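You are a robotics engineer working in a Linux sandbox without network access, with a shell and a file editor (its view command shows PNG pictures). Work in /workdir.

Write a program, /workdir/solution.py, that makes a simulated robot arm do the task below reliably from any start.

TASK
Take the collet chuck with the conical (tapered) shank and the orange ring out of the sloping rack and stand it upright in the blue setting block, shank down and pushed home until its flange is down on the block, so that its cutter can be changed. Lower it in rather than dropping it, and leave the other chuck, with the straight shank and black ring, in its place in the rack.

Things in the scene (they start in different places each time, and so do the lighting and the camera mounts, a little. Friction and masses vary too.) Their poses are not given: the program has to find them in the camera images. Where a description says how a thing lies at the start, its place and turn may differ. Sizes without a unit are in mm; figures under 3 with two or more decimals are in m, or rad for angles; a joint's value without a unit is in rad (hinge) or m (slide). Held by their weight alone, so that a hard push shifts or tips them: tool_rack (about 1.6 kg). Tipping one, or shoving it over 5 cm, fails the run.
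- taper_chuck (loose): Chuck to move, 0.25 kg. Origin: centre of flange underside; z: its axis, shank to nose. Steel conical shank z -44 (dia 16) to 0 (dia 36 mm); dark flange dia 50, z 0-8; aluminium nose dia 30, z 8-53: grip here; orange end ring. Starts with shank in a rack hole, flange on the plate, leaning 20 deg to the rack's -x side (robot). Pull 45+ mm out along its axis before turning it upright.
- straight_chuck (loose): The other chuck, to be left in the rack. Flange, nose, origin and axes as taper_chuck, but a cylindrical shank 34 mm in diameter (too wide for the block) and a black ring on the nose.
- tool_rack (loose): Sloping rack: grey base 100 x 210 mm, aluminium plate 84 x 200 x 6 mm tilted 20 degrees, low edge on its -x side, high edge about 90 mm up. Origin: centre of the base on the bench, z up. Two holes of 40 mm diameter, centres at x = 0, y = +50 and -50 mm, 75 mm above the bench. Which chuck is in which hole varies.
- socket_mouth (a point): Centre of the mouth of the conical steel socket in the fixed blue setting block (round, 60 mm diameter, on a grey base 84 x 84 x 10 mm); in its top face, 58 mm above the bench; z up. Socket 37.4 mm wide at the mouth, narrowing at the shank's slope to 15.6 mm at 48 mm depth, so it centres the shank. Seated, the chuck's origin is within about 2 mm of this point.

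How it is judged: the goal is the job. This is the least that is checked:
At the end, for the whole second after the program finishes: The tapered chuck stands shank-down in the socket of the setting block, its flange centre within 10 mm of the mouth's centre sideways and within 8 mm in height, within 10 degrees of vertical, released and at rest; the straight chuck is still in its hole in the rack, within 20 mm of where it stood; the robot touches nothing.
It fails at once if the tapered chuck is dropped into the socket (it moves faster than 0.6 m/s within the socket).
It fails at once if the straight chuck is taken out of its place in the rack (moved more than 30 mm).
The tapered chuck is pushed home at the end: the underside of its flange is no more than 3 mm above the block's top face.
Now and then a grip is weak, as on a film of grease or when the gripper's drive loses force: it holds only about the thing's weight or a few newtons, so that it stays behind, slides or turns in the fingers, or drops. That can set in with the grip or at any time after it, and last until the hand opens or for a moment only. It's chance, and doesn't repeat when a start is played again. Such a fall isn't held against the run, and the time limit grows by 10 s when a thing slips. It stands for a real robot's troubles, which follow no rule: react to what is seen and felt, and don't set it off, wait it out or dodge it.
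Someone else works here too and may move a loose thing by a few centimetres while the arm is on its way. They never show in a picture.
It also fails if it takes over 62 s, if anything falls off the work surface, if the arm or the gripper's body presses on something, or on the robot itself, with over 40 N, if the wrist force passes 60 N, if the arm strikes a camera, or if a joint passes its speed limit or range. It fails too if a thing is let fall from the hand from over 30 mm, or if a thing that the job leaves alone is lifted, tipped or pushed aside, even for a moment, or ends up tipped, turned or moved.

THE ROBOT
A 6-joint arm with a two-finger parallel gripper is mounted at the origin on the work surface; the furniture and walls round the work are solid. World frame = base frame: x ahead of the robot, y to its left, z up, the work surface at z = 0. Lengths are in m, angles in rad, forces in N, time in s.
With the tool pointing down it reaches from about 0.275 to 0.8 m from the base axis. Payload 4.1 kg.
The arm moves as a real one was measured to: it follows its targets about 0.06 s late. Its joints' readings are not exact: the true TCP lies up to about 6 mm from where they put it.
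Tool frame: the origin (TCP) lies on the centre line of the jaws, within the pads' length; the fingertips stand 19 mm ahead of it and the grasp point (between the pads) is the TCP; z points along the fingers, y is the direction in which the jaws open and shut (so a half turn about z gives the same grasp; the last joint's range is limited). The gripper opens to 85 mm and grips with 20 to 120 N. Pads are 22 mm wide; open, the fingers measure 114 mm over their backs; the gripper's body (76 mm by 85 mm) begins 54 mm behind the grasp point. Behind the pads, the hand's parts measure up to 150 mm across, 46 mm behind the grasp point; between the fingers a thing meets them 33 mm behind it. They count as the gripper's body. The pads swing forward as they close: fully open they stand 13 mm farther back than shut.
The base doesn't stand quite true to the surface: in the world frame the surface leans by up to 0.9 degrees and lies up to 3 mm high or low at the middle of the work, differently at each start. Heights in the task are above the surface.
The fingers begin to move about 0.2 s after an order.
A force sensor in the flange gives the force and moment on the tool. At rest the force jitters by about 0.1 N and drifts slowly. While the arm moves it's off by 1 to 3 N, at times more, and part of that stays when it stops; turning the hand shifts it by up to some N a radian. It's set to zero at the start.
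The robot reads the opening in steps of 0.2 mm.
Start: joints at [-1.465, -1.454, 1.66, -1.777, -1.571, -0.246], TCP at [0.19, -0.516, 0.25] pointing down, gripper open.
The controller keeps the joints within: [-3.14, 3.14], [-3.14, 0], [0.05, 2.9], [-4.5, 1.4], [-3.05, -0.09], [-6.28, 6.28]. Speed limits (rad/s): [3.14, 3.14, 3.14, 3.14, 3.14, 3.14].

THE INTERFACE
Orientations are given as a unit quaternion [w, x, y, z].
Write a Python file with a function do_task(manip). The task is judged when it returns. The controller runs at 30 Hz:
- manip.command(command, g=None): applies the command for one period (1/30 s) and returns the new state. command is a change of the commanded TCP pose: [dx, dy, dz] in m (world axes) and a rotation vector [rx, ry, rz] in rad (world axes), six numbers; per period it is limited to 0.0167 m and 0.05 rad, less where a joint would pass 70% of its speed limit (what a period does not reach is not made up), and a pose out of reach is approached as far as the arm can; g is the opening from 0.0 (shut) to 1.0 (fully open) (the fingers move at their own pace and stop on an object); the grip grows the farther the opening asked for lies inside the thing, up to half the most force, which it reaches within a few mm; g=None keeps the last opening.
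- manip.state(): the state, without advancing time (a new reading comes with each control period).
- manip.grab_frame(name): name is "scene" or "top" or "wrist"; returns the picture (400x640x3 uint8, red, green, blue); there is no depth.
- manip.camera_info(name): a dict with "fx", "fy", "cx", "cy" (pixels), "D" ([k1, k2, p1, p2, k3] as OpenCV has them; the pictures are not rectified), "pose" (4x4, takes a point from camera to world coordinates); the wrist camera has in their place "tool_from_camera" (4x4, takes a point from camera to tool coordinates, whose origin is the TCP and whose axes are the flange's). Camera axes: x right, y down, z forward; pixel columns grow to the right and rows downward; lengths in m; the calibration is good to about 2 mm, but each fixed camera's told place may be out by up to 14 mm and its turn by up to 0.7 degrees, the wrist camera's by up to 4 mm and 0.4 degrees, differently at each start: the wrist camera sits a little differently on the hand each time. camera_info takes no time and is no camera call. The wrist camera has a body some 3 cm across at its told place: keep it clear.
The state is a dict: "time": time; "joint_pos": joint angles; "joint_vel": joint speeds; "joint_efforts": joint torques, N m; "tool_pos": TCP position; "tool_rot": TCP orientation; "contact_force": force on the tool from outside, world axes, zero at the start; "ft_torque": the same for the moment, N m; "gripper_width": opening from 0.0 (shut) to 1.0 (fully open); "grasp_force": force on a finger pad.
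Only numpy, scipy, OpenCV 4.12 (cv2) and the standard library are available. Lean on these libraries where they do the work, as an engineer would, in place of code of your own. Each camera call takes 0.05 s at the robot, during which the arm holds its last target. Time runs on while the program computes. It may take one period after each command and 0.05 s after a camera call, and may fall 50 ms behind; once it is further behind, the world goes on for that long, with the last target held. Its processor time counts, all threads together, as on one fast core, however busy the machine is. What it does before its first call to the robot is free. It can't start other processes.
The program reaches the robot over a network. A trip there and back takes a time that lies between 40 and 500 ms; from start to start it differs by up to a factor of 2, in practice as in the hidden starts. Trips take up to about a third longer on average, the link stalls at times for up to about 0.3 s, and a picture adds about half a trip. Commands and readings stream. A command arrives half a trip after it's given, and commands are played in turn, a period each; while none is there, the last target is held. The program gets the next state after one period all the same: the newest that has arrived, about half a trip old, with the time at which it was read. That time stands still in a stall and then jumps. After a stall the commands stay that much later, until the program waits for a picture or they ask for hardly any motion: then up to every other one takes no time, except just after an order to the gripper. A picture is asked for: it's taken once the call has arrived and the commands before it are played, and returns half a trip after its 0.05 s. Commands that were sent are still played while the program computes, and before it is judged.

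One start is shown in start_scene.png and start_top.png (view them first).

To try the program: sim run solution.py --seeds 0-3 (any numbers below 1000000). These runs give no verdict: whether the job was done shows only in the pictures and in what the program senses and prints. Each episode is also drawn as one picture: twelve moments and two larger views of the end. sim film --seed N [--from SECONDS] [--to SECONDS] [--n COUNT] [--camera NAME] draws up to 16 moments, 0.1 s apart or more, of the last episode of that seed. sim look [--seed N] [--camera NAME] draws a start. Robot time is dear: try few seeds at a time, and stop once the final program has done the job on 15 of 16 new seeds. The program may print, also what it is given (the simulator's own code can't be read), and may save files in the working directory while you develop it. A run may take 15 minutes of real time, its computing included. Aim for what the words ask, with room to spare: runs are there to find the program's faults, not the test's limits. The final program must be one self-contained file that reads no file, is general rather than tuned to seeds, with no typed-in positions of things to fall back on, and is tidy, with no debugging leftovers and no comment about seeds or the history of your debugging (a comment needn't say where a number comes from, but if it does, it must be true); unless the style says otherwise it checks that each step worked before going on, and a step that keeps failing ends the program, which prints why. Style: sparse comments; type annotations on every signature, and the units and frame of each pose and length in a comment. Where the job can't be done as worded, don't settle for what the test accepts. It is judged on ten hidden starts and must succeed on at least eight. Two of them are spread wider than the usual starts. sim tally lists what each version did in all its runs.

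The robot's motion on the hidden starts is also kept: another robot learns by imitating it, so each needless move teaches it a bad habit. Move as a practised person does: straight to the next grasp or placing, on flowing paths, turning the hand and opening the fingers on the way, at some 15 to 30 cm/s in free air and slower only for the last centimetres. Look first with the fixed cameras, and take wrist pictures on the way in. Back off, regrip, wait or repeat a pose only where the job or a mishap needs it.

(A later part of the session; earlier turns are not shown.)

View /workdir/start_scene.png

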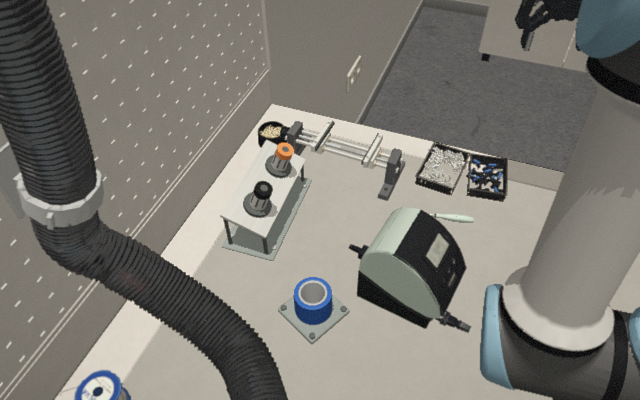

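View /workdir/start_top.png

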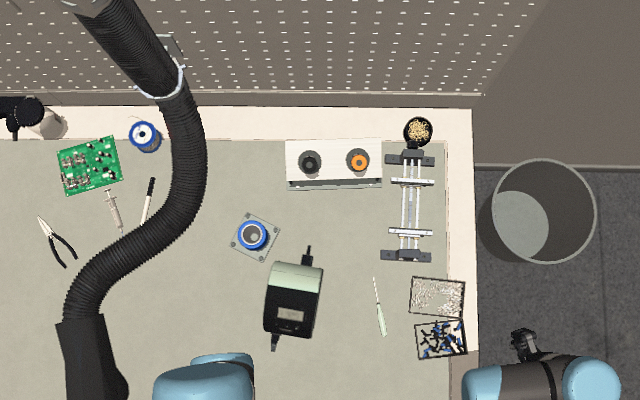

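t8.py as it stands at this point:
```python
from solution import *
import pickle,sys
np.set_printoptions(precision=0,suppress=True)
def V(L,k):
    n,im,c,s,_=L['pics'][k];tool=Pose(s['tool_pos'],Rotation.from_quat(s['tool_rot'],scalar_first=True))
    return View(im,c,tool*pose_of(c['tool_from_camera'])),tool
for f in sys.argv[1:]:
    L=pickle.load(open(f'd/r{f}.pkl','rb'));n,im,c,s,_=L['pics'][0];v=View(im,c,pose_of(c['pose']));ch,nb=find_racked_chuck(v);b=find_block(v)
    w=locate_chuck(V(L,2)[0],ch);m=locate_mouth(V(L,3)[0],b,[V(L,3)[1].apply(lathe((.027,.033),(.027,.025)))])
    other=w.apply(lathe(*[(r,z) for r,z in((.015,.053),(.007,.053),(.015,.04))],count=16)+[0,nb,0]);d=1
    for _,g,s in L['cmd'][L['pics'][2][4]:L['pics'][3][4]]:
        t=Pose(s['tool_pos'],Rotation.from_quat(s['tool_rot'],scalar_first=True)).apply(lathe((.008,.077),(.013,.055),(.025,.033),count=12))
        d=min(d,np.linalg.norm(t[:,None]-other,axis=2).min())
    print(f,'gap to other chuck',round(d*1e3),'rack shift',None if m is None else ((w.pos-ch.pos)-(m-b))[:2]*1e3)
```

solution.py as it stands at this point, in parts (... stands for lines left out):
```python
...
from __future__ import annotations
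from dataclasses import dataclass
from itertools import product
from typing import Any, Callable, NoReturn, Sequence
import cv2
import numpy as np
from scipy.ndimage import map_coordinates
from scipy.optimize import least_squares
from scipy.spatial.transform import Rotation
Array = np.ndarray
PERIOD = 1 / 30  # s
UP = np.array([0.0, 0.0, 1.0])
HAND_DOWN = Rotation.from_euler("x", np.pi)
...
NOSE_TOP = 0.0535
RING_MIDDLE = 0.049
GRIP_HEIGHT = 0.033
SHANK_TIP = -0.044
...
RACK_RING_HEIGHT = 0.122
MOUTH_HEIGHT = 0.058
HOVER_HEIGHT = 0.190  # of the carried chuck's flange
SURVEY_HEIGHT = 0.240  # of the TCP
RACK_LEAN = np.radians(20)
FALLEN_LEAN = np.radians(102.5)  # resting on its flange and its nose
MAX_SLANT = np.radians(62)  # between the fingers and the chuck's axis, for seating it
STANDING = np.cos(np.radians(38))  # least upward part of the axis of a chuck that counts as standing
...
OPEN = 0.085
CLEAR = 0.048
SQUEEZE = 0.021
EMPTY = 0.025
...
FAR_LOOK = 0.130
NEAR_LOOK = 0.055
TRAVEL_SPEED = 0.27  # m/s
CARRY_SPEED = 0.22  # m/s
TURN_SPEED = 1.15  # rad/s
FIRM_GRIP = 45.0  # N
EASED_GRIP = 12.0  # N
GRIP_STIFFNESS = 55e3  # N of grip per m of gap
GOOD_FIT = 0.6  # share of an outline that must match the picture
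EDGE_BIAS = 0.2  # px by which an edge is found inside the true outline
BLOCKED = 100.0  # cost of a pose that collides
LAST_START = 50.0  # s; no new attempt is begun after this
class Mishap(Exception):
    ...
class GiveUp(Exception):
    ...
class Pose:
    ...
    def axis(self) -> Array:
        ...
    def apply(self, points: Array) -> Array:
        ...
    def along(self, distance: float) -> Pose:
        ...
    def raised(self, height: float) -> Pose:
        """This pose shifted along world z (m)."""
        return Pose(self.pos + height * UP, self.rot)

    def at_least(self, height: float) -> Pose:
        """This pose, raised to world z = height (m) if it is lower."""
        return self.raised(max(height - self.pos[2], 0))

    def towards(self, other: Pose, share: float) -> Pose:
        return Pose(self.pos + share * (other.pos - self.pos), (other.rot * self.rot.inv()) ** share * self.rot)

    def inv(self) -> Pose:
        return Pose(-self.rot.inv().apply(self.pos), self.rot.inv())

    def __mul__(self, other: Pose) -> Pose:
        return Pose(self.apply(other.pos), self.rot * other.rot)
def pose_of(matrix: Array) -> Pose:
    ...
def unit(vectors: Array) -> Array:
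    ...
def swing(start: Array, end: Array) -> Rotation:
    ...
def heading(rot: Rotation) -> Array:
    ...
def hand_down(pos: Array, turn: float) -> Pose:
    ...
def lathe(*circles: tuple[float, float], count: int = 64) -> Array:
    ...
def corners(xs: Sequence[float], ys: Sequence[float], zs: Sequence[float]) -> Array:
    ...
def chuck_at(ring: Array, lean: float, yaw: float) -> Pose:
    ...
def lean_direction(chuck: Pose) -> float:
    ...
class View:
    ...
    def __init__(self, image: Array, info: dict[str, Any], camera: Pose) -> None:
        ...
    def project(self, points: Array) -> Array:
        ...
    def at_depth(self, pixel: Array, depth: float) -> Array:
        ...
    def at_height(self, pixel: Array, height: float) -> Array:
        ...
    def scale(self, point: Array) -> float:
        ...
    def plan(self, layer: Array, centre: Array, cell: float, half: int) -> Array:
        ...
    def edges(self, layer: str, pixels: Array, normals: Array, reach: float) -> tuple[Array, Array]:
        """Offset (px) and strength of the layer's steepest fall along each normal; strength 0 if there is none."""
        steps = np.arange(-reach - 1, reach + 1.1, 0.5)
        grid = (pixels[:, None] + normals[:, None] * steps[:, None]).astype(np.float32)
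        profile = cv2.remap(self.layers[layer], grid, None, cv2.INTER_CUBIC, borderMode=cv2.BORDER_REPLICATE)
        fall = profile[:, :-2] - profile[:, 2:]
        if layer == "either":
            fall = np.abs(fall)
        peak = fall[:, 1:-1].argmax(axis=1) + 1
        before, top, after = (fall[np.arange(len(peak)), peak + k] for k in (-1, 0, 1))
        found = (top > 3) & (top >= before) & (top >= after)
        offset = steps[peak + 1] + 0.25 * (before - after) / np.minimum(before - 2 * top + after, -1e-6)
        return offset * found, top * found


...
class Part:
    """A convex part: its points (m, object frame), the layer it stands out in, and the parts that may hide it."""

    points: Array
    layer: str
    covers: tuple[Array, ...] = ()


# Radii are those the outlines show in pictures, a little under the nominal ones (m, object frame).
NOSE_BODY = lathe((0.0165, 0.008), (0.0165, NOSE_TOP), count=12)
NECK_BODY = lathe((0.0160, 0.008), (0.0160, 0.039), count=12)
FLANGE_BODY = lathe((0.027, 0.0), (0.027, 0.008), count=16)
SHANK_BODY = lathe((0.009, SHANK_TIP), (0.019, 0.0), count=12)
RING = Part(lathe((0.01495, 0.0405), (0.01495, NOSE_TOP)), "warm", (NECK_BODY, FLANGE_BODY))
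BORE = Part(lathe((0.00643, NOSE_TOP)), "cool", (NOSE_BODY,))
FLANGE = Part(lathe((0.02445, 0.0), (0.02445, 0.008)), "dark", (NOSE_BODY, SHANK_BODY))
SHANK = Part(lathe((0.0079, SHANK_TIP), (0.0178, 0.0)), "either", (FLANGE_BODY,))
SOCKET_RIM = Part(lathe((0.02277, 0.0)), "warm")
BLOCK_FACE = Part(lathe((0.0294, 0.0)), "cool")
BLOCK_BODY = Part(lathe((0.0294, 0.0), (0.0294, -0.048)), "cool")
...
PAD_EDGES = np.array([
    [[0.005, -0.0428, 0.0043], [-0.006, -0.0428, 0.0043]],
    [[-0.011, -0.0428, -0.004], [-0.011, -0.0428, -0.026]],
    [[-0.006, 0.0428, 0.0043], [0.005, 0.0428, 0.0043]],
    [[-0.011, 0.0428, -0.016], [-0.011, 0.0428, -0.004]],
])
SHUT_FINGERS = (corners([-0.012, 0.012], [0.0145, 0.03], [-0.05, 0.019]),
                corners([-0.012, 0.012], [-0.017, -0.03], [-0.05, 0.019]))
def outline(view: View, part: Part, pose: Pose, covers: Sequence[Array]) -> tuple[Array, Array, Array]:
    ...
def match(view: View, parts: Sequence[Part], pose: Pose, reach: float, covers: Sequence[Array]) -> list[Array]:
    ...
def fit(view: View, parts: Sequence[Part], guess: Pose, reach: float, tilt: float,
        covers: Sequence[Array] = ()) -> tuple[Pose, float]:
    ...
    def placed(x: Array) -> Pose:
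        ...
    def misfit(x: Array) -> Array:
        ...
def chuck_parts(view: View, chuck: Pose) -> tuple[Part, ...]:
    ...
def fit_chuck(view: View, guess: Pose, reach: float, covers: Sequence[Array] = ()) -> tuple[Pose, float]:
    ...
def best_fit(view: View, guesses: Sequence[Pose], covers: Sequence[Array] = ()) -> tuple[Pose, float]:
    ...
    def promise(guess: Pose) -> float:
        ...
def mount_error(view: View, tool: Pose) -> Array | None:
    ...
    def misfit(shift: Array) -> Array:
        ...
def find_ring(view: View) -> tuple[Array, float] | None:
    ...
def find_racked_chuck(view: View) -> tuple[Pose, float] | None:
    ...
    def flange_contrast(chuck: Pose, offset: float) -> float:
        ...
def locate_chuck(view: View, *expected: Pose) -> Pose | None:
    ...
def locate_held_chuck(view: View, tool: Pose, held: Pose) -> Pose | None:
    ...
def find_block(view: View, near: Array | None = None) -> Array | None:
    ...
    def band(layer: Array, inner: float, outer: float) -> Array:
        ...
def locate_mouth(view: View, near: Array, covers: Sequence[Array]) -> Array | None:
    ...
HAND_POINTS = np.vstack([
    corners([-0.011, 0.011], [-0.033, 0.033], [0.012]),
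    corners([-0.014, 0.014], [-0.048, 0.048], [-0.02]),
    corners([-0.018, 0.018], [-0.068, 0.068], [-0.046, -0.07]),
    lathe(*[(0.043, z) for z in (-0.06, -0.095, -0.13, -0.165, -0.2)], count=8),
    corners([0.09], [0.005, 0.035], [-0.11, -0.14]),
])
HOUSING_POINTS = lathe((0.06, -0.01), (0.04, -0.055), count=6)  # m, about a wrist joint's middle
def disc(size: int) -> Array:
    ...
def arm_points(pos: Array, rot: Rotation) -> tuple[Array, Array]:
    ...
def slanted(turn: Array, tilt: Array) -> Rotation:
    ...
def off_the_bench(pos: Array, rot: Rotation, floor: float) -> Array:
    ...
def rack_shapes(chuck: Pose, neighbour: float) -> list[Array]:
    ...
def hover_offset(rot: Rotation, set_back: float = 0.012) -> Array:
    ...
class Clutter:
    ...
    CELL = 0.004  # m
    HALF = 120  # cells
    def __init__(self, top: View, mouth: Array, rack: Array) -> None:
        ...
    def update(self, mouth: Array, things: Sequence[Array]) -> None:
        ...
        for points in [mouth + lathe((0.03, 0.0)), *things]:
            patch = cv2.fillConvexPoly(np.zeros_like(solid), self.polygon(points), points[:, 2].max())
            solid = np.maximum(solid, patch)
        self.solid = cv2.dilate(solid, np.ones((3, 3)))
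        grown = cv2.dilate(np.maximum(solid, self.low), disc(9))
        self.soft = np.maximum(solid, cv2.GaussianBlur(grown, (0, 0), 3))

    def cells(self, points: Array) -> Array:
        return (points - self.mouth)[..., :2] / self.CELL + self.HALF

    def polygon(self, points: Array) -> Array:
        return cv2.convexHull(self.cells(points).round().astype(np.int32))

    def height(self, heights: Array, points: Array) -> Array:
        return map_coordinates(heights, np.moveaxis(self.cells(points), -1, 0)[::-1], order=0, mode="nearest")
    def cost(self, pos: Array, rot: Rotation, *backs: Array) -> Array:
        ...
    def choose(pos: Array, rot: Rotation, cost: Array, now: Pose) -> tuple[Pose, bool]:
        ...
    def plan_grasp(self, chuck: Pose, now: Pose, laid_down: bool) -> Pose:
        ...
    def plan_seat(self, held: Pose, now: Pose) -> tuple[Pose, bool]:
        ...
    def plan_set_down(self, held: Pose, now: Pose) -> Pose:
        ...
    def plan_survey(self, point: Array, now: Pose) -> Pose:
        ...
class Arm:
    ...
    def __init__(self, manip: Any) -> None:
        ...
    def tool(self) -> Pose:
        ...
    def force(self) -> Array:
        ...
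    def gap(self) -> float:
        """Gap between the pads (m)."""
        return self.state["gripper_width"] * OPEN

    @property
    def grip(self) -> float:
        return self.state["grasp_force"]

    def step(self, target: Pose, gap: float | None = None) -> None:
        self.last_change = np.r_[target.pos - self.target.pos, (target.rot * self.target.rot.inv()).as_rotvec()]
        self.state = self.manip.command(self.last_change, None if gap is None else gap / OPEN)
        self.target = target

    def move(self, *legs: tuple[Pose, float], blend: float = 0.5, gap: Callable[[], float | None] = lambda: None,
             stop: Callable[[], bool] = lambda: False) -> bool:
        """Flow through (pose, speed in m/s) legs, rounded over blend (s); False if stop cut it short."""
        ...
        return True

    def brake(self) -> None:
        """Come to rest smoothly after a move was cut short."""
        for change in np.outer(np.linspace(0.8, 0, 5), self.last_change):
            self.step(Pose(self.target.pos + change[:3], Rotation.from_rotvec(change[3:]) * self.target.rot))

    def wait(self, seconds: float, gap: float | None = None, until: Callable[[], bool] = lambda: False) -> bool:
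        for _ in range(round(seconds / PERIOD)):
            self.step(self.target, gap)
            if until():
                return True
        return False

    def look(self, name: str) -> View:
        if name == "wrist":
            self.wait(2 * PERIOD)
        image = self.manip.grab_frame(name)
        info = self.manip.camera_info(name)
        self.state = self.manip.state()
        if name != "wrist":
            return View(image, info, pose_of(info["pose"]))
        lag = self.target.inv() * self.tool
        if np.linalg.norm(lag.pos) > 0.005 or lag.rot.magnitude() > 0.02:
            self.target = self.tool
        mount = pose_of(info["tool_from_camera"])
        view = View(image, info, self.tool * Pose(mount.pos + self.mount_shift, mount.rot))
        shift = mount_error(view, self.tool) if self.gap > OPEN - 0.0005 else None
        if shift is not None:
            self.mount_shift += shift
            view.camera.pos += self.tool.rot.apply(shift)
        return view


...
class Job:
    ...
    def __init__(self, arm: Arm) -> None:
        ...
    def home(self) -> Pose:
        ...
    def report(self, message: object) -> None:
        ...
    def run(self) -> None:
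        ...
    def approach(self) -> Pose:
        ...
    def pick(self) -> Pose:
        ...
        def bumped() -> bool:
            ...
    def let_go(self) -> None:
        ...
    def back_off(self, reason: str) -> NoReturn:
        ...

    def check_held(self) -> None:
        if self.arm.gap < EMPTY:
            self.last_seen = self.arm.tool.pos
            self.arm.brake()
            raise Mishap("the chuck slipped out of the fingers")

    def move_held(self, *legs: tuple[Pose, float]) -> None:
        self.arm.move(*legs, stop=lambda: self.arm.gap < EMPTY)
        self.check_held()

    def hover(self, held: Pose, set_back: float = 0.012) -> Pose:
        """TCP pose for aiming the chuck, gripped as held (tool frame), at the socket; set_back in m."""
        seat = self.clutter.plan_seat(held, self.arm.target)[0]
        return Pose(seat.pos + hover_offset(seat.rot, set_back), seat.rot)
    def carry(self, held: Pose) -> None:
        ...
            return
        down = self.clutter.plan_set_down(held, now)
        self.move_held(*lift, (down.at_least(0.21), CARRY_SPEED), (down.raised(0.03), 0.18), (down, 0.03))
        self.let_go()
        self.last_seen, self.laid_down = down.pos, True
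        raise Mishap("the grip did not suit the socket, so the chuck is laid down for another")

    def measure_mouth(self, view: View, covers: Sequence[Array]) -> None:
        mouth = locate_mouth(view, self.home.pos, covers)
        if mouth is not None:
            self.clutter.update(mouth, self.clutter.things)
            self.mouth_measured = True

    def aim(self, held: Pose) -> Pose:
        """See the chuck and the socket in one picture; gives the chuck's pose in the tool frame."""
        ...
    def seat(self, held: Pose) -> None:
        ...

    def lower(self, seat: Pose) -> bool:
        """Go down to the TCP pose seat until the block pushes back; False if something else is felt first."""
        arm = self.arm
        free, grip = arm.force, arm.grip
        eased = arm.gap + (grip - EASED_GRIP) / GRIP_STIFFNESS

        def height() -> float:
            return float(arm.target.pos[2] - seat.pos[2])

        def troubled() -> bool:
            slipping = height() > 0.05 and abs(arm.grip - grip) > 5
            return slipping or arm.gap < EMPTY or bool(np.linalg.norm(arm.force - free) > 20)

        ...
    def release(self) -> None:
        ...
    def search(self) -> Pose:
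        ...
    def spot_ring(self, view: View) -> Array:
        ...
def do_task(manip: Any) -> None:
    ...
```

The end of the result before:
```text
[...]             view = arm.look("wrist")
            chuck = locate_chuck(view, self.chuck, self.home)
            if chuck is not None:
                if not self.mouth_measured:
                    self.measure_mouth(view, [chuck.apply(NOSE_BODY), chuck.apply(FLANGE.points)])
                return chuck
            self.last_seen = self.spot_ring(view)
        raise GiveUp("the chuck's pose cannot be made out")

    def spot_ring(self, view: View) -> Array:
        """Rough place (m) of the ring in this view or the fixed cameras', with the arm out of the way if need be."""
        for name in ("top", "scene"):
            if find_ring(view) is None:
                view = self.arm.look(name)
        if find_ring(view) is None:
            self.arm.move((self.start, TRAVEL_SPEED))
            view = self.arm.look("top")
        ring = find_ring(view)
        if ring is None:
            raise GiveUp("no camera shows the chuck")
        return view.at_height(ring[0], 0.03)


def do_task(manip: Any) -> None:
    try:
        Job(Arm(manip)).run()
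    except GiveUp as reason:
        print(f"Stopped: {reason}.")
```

```bash
cd /workdir; python3 - <<'E'
s=open('solution.py').read()
def rep(a,b):
    global s
    assert s.count(a)==1,a
    s=s.replace(a,b)
rep("# Radii are those the outlines show in pictures, a little under the nominal ones (m, object frame).\n","# Slightly oversize bodies, for what hides what (m, chuck frame).\n")
rep("RING = Part(","\n# Outlines at the sizes they show in pictures (m; chuck frame, or about the socket mouth).\nRING = Part(")
rep('''    def towards(self, other: Pose, share: float) -> Pose:
''','''    def towards(self, other: Pose, share: float) -> Pose:
        """The pose a share of the way to another."""
''')
rep('''    def step(self, target: Pose, gap: float | None = None) -> None:
''','''    def step(self, target: Pose, gap: float | None = None) -> None:
        """Command a TCP pose, and a gap (m) between the pads, for one period."""
''')
rep('''    def wait(self, seconds: float, gap: float | None = None, until: Callable[[], bool] = lambda: False) -> bool:
''','''    def wait(self, seconds: float, gap: float | None = None, until: Callable[[], bool] = lambda: False) -> bool:
        """Hold still, ordering a gap (m); True as soon as until holds."""
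''')
rep('''    def look(self, name: str) -> View:
''','''    def look(self, name: str) -> View:
        """Take a picture; the wrist camera's mount is corrected whenever it shows the open pads."""
''')
rep('''    def move_held(self, *legs: tuple[Pose, float]) -> None:
''','''    def move_held(self, *legs: tuple[Pose, float]) -> None:
        """Move through (TCP pose, speed in m/s) legs, stopping if the chuck is lost."""
''')
rep('''    def measure_mouth(self, view: View, covers: Sequence[Array]) -> None:
''','''    def measure_mouth(self, view: View, covers: Sequence[Array]) -> None:
        """Update the socket's place from a wrist view, in which covers (m) stand in front of it."""
''')
rep('''        def height() -> float:
''','''        def height() -> float:  # m above the seat
''')
rep('''    def cells(self, points: Array) -> Array:
''','''    def cells(self, points: Array) -> Array:
        """Map coordinates (cells) of points (m)."""
''')
rep('''        """Offset (px) and strength of the layer's steepest fall along each normal; strength 0 if there is none."""
''','''        """Offset (px) and strength of the layer's steepest fall along each normal; strength 0 if there is none.

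        In the layer "either" a rise counts as well.
        """
''')
open('solution.py','w').write(s)
E
cat > t9.py <<'E'
from solution import *
import pickle,glob
np.set_printoptions(precision=1,suppress=True)
for f in sorted(glob.glob('d/r[0-9]*.pkl')):
    L=pickle.load(open(f,'rb'));R=[]
    for k in (1,2):
        n,im,c,s,_=L['pics'][k];tool=Pose(s['tool_pos'],Rotation.from_quat(s['tool_rot'],scalar_first=True))
        e=mount_error(View(im,c,tool*pose_of(c['tool_from_camera'])),tool);R.append(None if e is None else e*1e3)
    print(f,*R)
E
python3 t9.py
cat > slip.py <<'E'
_l3 = Job.lower
_step = Arm.step
_S = {'n': None}
def _lw3(s, seat):
    if _S['n'] is None: _S['n'] = 0
    return _l3(s, seat)
def _st(s, target, gap=None):
    if _S['n'] is not None:
        _S['n'] += 1
        if _S['n'] in (SLIP_AT, SLIP_AT + 1): gap = 0.0295
        if _S['n'] == SLIP_AT + 2: gap = SQUEEZE
    _step(s, target, gap)
Job.lower = _lw3; Arm.step = _st
E
(cat solution.py wrap.py fuse.py) > dev.py; sim run dev.py --seeds 12 | grep -v drawn; python3 t8.py 14813;  (cat solution.py wrap.py slip.py; echo SLIP_AT=1) > dev.py; sim run dev.py --seeds 19 | grep -v drawn; (cat solution.py wrap.py slip.py; echo SLIP_AT=18) > dev.py; sim run dev.py --seeds 22 | grep -v drawn
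```

```text
d/r12001.pkl [ 0.2  1.2 -0. ] [0.4 1.2 0. ]
d/r14813.pkl [-1.9  0.1  2. ] [-1.9  0.1  1.9]
d/r18413.pkl [-1.1  3.4  1.8] [-1.   3.4  1.7]
d/r21973.pkl [-0.2 -1.8 -0.1] [-0.1 -1.8  0. ]
d/r33640.pkl [1.3 2.5 0.1] [1.2 2.5 0.1]
d/r35363.pkl [-0.3 -1.5  2.4] [-0.2 -1.5  2.4]
d/r4130.pkl [ 1.5 -0.7  2.1] [ 1.6 -0.7  2.1]
d/r42168.pkl [-3.   0.6  1.4] [-3.   0.6  1.6]
d/r62297.pkl [-0.7 -0.3 -3.8] [-0.9 -0.3 -3.8]
d/r64494.pkl [-0.2  0.9  0.4] [-0.3  0.9  0.4]
d/r67340.pkl [-0.3 -2.1  0.7] [-0.3 -2.1  0.7]
d/r73748.pkl [ 2.4 -0.5 -1.6] [ 2.4 -0.6 -1.4]
d/r77703.pkl [ 1.3 -1.1  0. ] [ 1.4 -1.1 -0. ]
d/r81346.pkl [1.9 0.6 1.1] [1.7 0.6 1.1]
d/r86636.pkl [-3.4 -1.1 -2.4] [-3.4 -1.1 -2.5]
d/r90118.pkl [ 2.6 -1.3 -2.2] [ 2.6 -1.3 -2.2]
d/r97701.pkl [ 2.1  2.3 -2.2] [ 2.   2.3 -2.2]
d/r98681.pkl [-0.7 -0.3  1.2] [-0.7 -0.3  1.2]
seed 12: ran (20.58 s, 0.38 s of it while the program computed)
  peaks (forces smoothed over 0.04 s; joint_speed as a share of its limit): {'wrist_N': 33.32, 'joint_speed': 0.46}
  printed:
      find_racked_chuck (array([ 532.7, -217.3,   76. ]), array([20., -6.]))
      locate_chuck (array([ 534.2, -221.5,   76.2]), array([20.4, -4.9]))
      locate_chuck (array([ 534.7, -222.5,   76.4]), array([20.6, -5. ]))
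      locate_held_chuck (array([ 0.3, -0.1, 32.3]), array([0.5, 0.2]))
      locate_mouth [531.9   5.1  60.5]
      lower False dz 7.1 [-5.1  0.1 16.3] grip 15 t 10.0 12.0 head -66.0
    12.0 s: the chuck did not go home, aiming again
      locate_held_chuck (array([ 0. , -0.2, 28.5]), array([0.5, 0.4]))
      locate_mouth [531.8   5.   59.5]
      lower True dz 0.9 [-2.   0.8 10.1] grip 14 t 14.4 16.6 head -66.0
      locate_chuck (array([532.7,   5.2,  59.3]), array([  0.7, -37.1]))
    19.0 s: the chuck stands home in the block
    log d/r14813.pkl
1 run
14813 gap to other chuck 23 rack shift [4. 2.]
seed 19: ran (17.07 s, 0.62 s of it while the program computed)
  peaks (forces smoothed over 0.04 s; joint_speed as a share of its limit): {'wrist_N': 19.13, 'joint_speed': 0.26}
  printed:
      find_racked_chuck (array([ 613.6, -115. ,   76. ]), array([20., -4.]))
      locate_chuck (array([ 606.3, -126.9,   76.8]), array([20.7, -1.3]))
      locate_chuck (array([ 606.1, -127. ,   77. ]), array([20.6, -1.3]))
      locate_held_chuck (array([-0.3, -0.3, 33.5]), array([0.2, 0.2]))
      locate_mouth [457.1 -22.5  60.5]
      lower False dz 122.3 [0.  0.6 3.7] grip 0 t 9.0 9.5 head -4.0
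    9.5 s: the chuck did not go home, aiming again
      locate_held_chuck (array([ 0.1, -0.8, 64.1]), array([-0.6,  0.7]))
      locate_mouth [456.9 -22.3  60.3]
      lower True dz -0.5 [-1.9 -0.3  8.3] grip 39 t 10.6 13.6 head -4.0
      locate_chuck (array([458.3, -22.1,  61.1]), array([ 1.1, 36.9]))
    15.7 s: the chuck stands home in the block
    log d/r63192.pkl
1 run
seed 22: ran (18.29 s, 0.44 s of it while the program computed)
  peaks (forces smoothed over 0.04 s; joint_speed as a share of its limit): {'wrist_N': 23.6, 'joint_speed': 0.27}
  printed:
      find_racked_chuck (array([ 503.5, -109.7,   76. ]), array([20.,  8.]))
      locate_chuck (array([ 506.6, -101.4,   75.1]), array([19.7,  8.5]))
      locate_chuck (array([ 506.5, -101.5,   74.6]), array([19.5,  8.7]))
      locate_held_chuck (array([-0.4, -0.3, 34.3]), array([-0. ,  0.2]))
      locate_mouth [ 380.1 -229.6   60.3]
      lower False dz 15.7 [-0.4  3.4 20.1] grip 10 t 8.9 10.4 head 8.0
    10.4 s: the chuck did not go home, aiming again
      locate_held_chuck (array([-1.1, -0.4, 41.7]), array([0.3, 0.2]))
      locate_mouth [ 380.  -229.8   58.7]
      lower True dz 0.2 [-1.1  1.4  8.2] grip 21 t 12.3 14.7 head 8.0
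      locate_chuck (array([ 380.6, -230.2,   59.1]), array([  0.2, -81.7]))
    16.8 s: the chuck stands home in the block
    log d/r89279.pkl
1 run
```

```bash
cd /workdir; md5sum solution.py; sim run solution.py --seeds 100-103 | grep -v drawn; sim run solution.py --seeds 104-107 | grep -v drawn
```

```text
88faa5ef4822b87718c66ea17c0f9dfe  solution.py
seed 100: ran (14.22 s, 0.09 s of it while the program computed)
  peaks (forces smoothed over 0.04 s; joint_speed as a share of its limit): {'wrist_N': 16.83, 'joint_speed': 0.34}
  printed:
    12.8 s: the chuck stands home in the block
seed 101: ran (16.22 s, 0.15 s of it while the program computed)
  peaks (forces smoothed over 0.04 s; joint_speed as a share of its limit): {'wrist_N': 19.12, 'joint_speed': 0.46}
  printed:
    14.8 s: the chuck stands home in the block
seed 102: ran (16.92 s, 0.34 s of it while the program computed)
  peaks (forces smoothed over 0.04 s; joint_speed as a share of its limit): {'wrist_N': 20.04, 'joint_speed': 0.27}
  printed:
    15.4 s: the chuck stands home in the block
seed 103: ran (16.19 s, 0.09 s of it while the program computed)
  peaks (forces smoothed over 0.04 s; joint_speed as a share of its limit): {'wrist_N': 22.12, 'joint_speed': 0.27}
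  printed:
    14.7 s: the chuck stands home in the block
4 run
seed 104: ran (16.76 s, 0.32 s of it while the program computed)
  peaks (forces smoothed over 0.04 s; joint_speed as a share of its limit): {'wrist_N': 19.66, 'joint_speed': 0.22}
  printed:
    15.3 s: the chuck stands home in the block
seed 105: ran (15.05 s, 0.07 s of it while the program computed)
  peaks (forces smoothed over 0.04 s; joint_speed as a share of its limit): {'wrist_N': 15.95, 'joint_speed': 0.35}
  printed:
    13.6 s: the chuck stands home in the block
seed 106: ran (15.27 s, 0.22 s of it while the program computed)
  peaks (forces smoothed over 0.04 s; joint_speed as a share of its limit): {'wrist_N': 19.49, 'joint_speed': 0.31}
  printed:
    13.8 s: the chuck stands home in the block
seed 107: ran (17.39 s, 0.07 s of it while the program computed)
  peaks (forces smoothed over 0.04 s; joint_speed as a share of its limit): {'wrist_N': 27.92, 'joint_speed': 0.49}
  printed:
    15.9 s: the chuck stands home in the block
4 run
```

```bash
cd /workdir; sim run solution.py --seeds 108-111 | grep -v drawn; sim run solution.py --seeds 112-115 | grep -v drawn; python3 - <<'E'
import cv2,glob,numpy as np,os
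I=[]
for s in range(100,116):
    im=cv2.imread(max(glob.glob(f'pics/film_*_{s}.png'),key=os.path.getmtime))
    t=np.hstack([im[775:975,170:370],im[450:650,940:1140]]);t=cv2.resize(t,None,fx=1.2,fy=1.2);cv2.putText(t,str(s),(4,18),0,.6,(0,255,255),2);I.append(t)
cv2.imwrite('m1.png',np.vstack([np.hstack(I[k:k+4]) for k in range(0,16,4)]))
E
```

View /workdir/m1.png

```text
seed 108: ran (22.42 s, 0.15 s of it while the program computed)
  peaks (forces smoothed over 0.04 s; joint_speed as a share of its limit): {'wrist_N': 21.26, 'joint_speed': 0.38}
  printed:
    7.9 s: the chuck slipped out of the fingers
    21.0 s: the chuck stands home in the block
seed 109: ran (16.06 s, 0.11 s of it while the program computed)
  peaks (forces smoothed over 0.04 s; joint_speed as a share of its limit): {'wrist_N': 17.42, 'joint_speed': 0.32}
  printed:
    14.6 s: the chuck stands home in the block
seed 110: ran (16.58 s, 0.09 s of it while the program computed)
  peaks (forces smoothed over 0.04 s; joint_speed as a share of its limit): {'wrist_N': 20.0, 'joint_speed': 0.26}
  printed:
    15.1 s: the chuck stands home in the block
seed 111: ran (15.7 s, 0.24 s of it while the program computed)
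  peaks (forces smoothed over 0.04 s; joint_speed as a share of its limit): {'wrist_N': 18.86, 'joint_speed': 0.39}
  printed:
    14.3 s: the chuck stands home in the block
4 run
seed 112: ran (15.5 s, 0.1 s of it while the program computed)
  peaks (forces smoothed over 0.04 s; joint_speed as a share of its limit): {'wrist_N': 22.97, 'joint_speed': 0.43}
  printed:
    14.1 s: the chuck stands home in the block
seed 113: ran (16.12 s, 0.1 s of it while the program computed)
  peaks (forces smoothed over 0.04 s; joint_speed as a share of its limit): {'wrist_N': 18.56, 'joint_speed': 0.2}
  printed:
    14.6 s: the chuck stands home in the block
seed 114: ran (16.22 s, 0.23 s of it while the program computed)
  peaks (forces smoothed over 0.04 s; joint_speed as a share of its limit): {'wrist_N': 23.17, 'joint_speed': 0.28}
  printed:
    14.8 s: the chuck stands home in the block
seed 115: ran (15.13 s, 0.1 s of it while the program computed)
  peaks (forces smoothed over 0.04 s; joint_speed as a share of its limit): {'wrist_N': 19.86, 'joint_speed': 0.28}
  printed:
    13.7 s: the chuck stands home in the block
4 run
```

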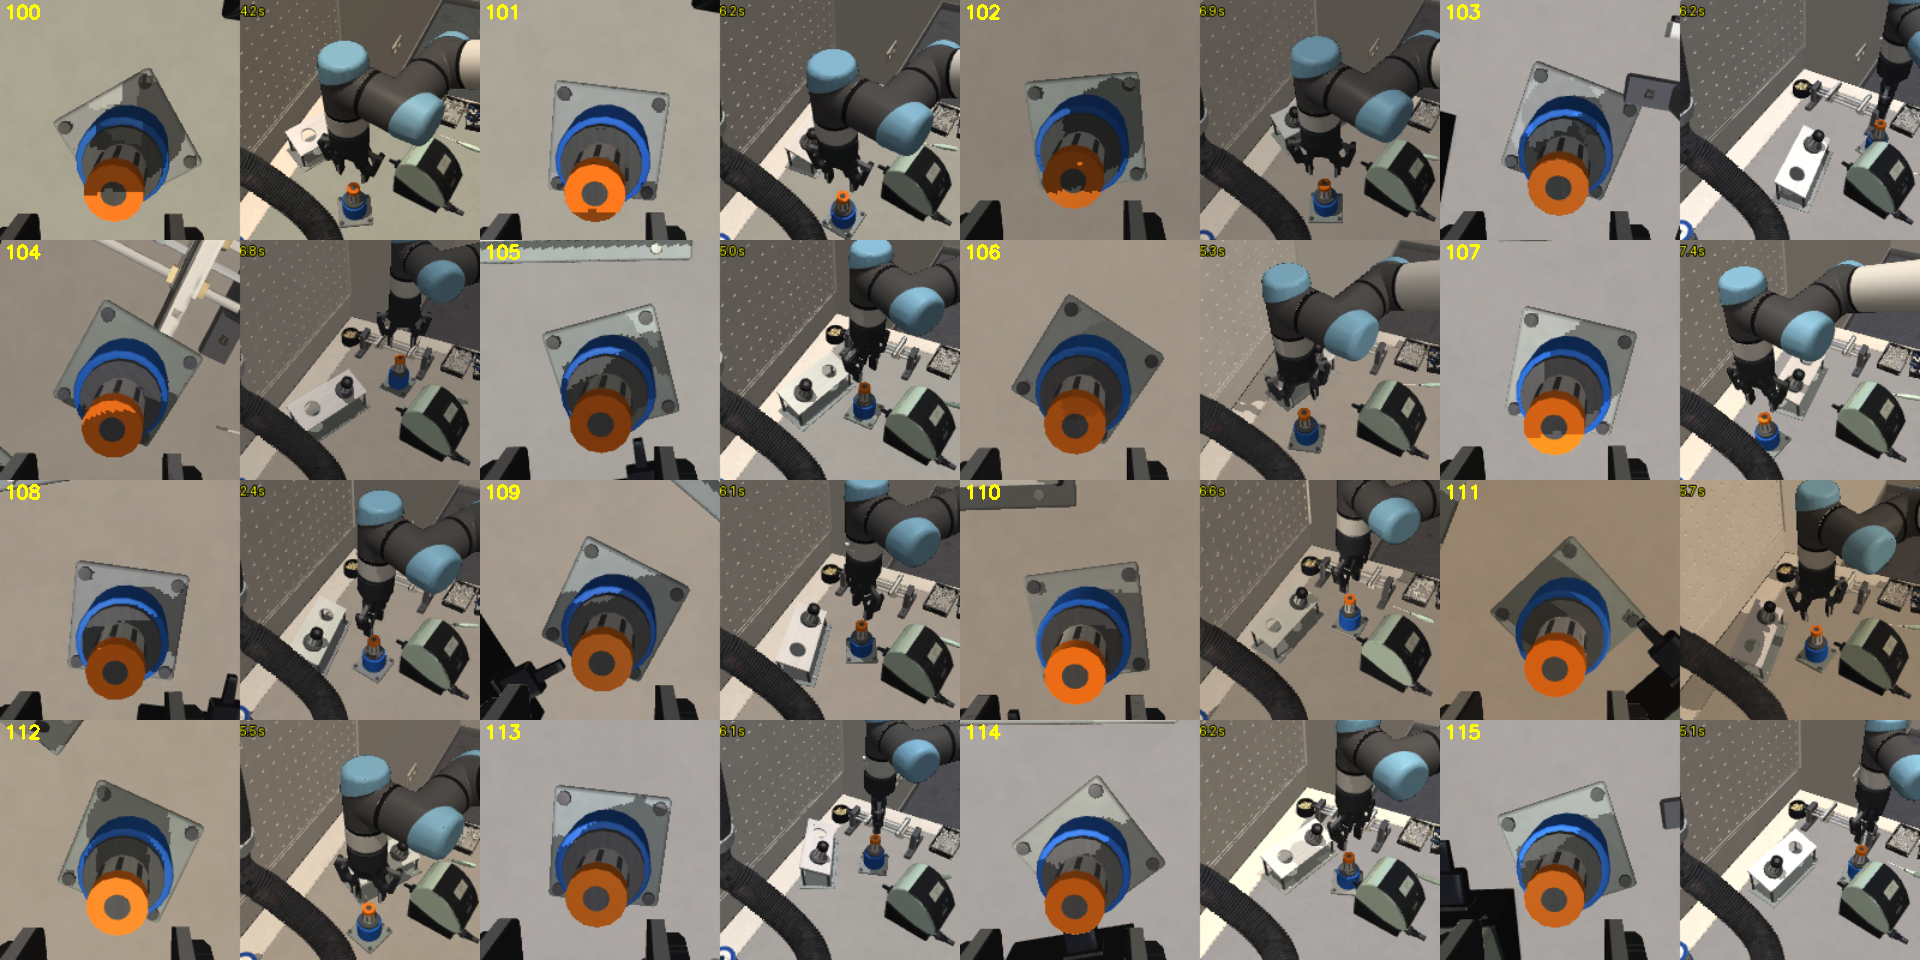

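```bash
cd /workdir; cp $(sim film --seed 108 --from 6 --to 15 --n 12 --camera scene | awk '{print $2}') m1.png; sim tally; md5sum solution.py; grep -n -i "seed\|debug\|open(" solution.py; wc -l solution.py
```

View /workdir/m1.png

```text
versions 1-7: 20 runs
version 8, dev.py: 1 runs, on seeds 17; peak wrist force 58 N, highest fall 5 mm, largest shift of a thing to be left alone 0 mm
version 9, dev.py: 2 runs, on seeds 7,18; peak wrist force 62 N, highest fall 99 mm, largest shift of a thing to be left alone 0 mm
version 10, dev.py: 1 runs, on seeds 7; peak wrist force 4 N, highest fall 78 mm, largest shift of a thing to be left alone 0 mm
version 11, dev.py: 1 runs, on seeds 7; peak wrist force 41 N, highest fall 88 mm, largest shift of a thing to be left alone 0 mm
version 12, dev.py: 3 runs, on seeds 3,6,15; peak wrist force 30 N, highest fall 90 mm, largest shift of a thing to be left alone 0 mm
version 13, dev.py: 1 runs, on seeds 3; peak wrist force 4 N, highest fall 66 mm, largest shift of a thing to be left alone 0 mm
version 14, dev.py: 1 runs, on seeds 3; peak wrist force 19 N, highest fall 6 mm, largest shift of a thing to be left alone 0 mm
version 15, dev.py: 1 runs, on seeds 15; peak wrist force 21 N, highest fall 5 mm, largest shift of a thing to be left alone 0 mm
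version 16, dev.py: 1 runs, on seeds 12; peak wrist force 33 N, highest fall 0 mm, largest shift of a thing to be left alone 0 mm
version 17, dev.py: 1 runs, on seeds 19; peak wrist force 19 N, highest fall 8 mm, largest shift of a thing to be left alone 0 mm
version 18, dev.py: 1 runs, on seeds 22; peak wrist force 24 N, highest fall 8 mm, largest shift of a thing to be left alone 0 mm
version 19, solution.py as it stands: 16 runs, on seeds 100-115; peak wrist force 28 N, highest fall 0 mm, largest shift of a thing to be left alone 0 mm
88faa5ef4822b87718c66ea17c0f9dfe  solution.py
963 solution.py
```

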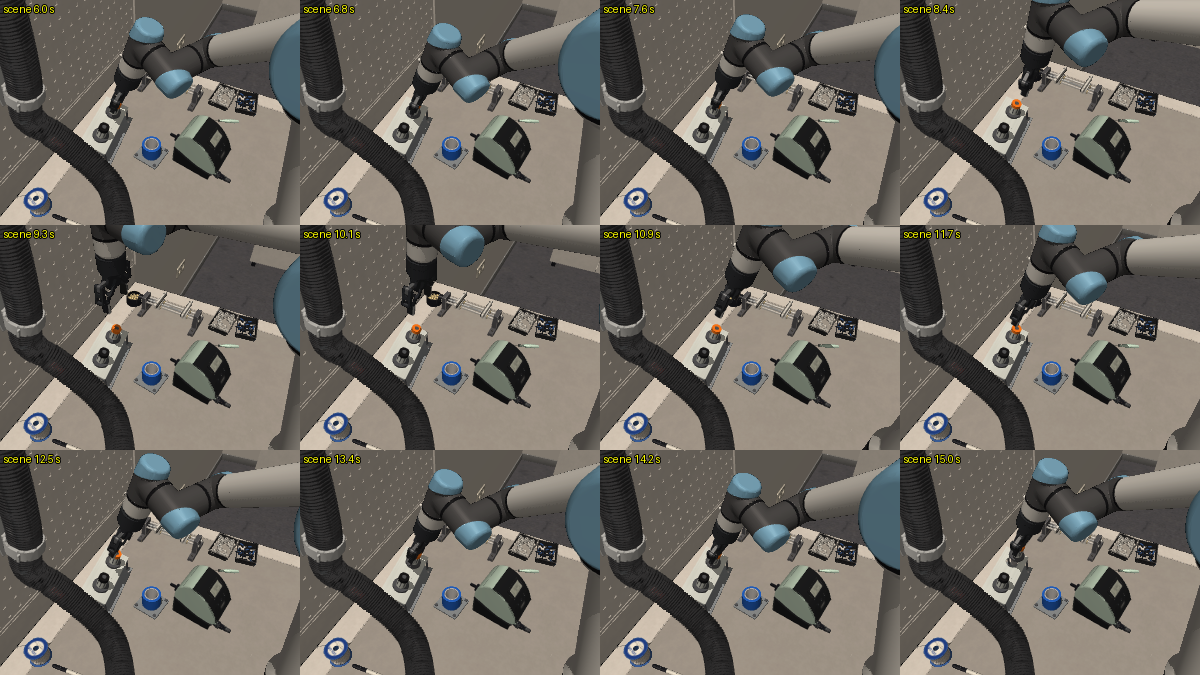

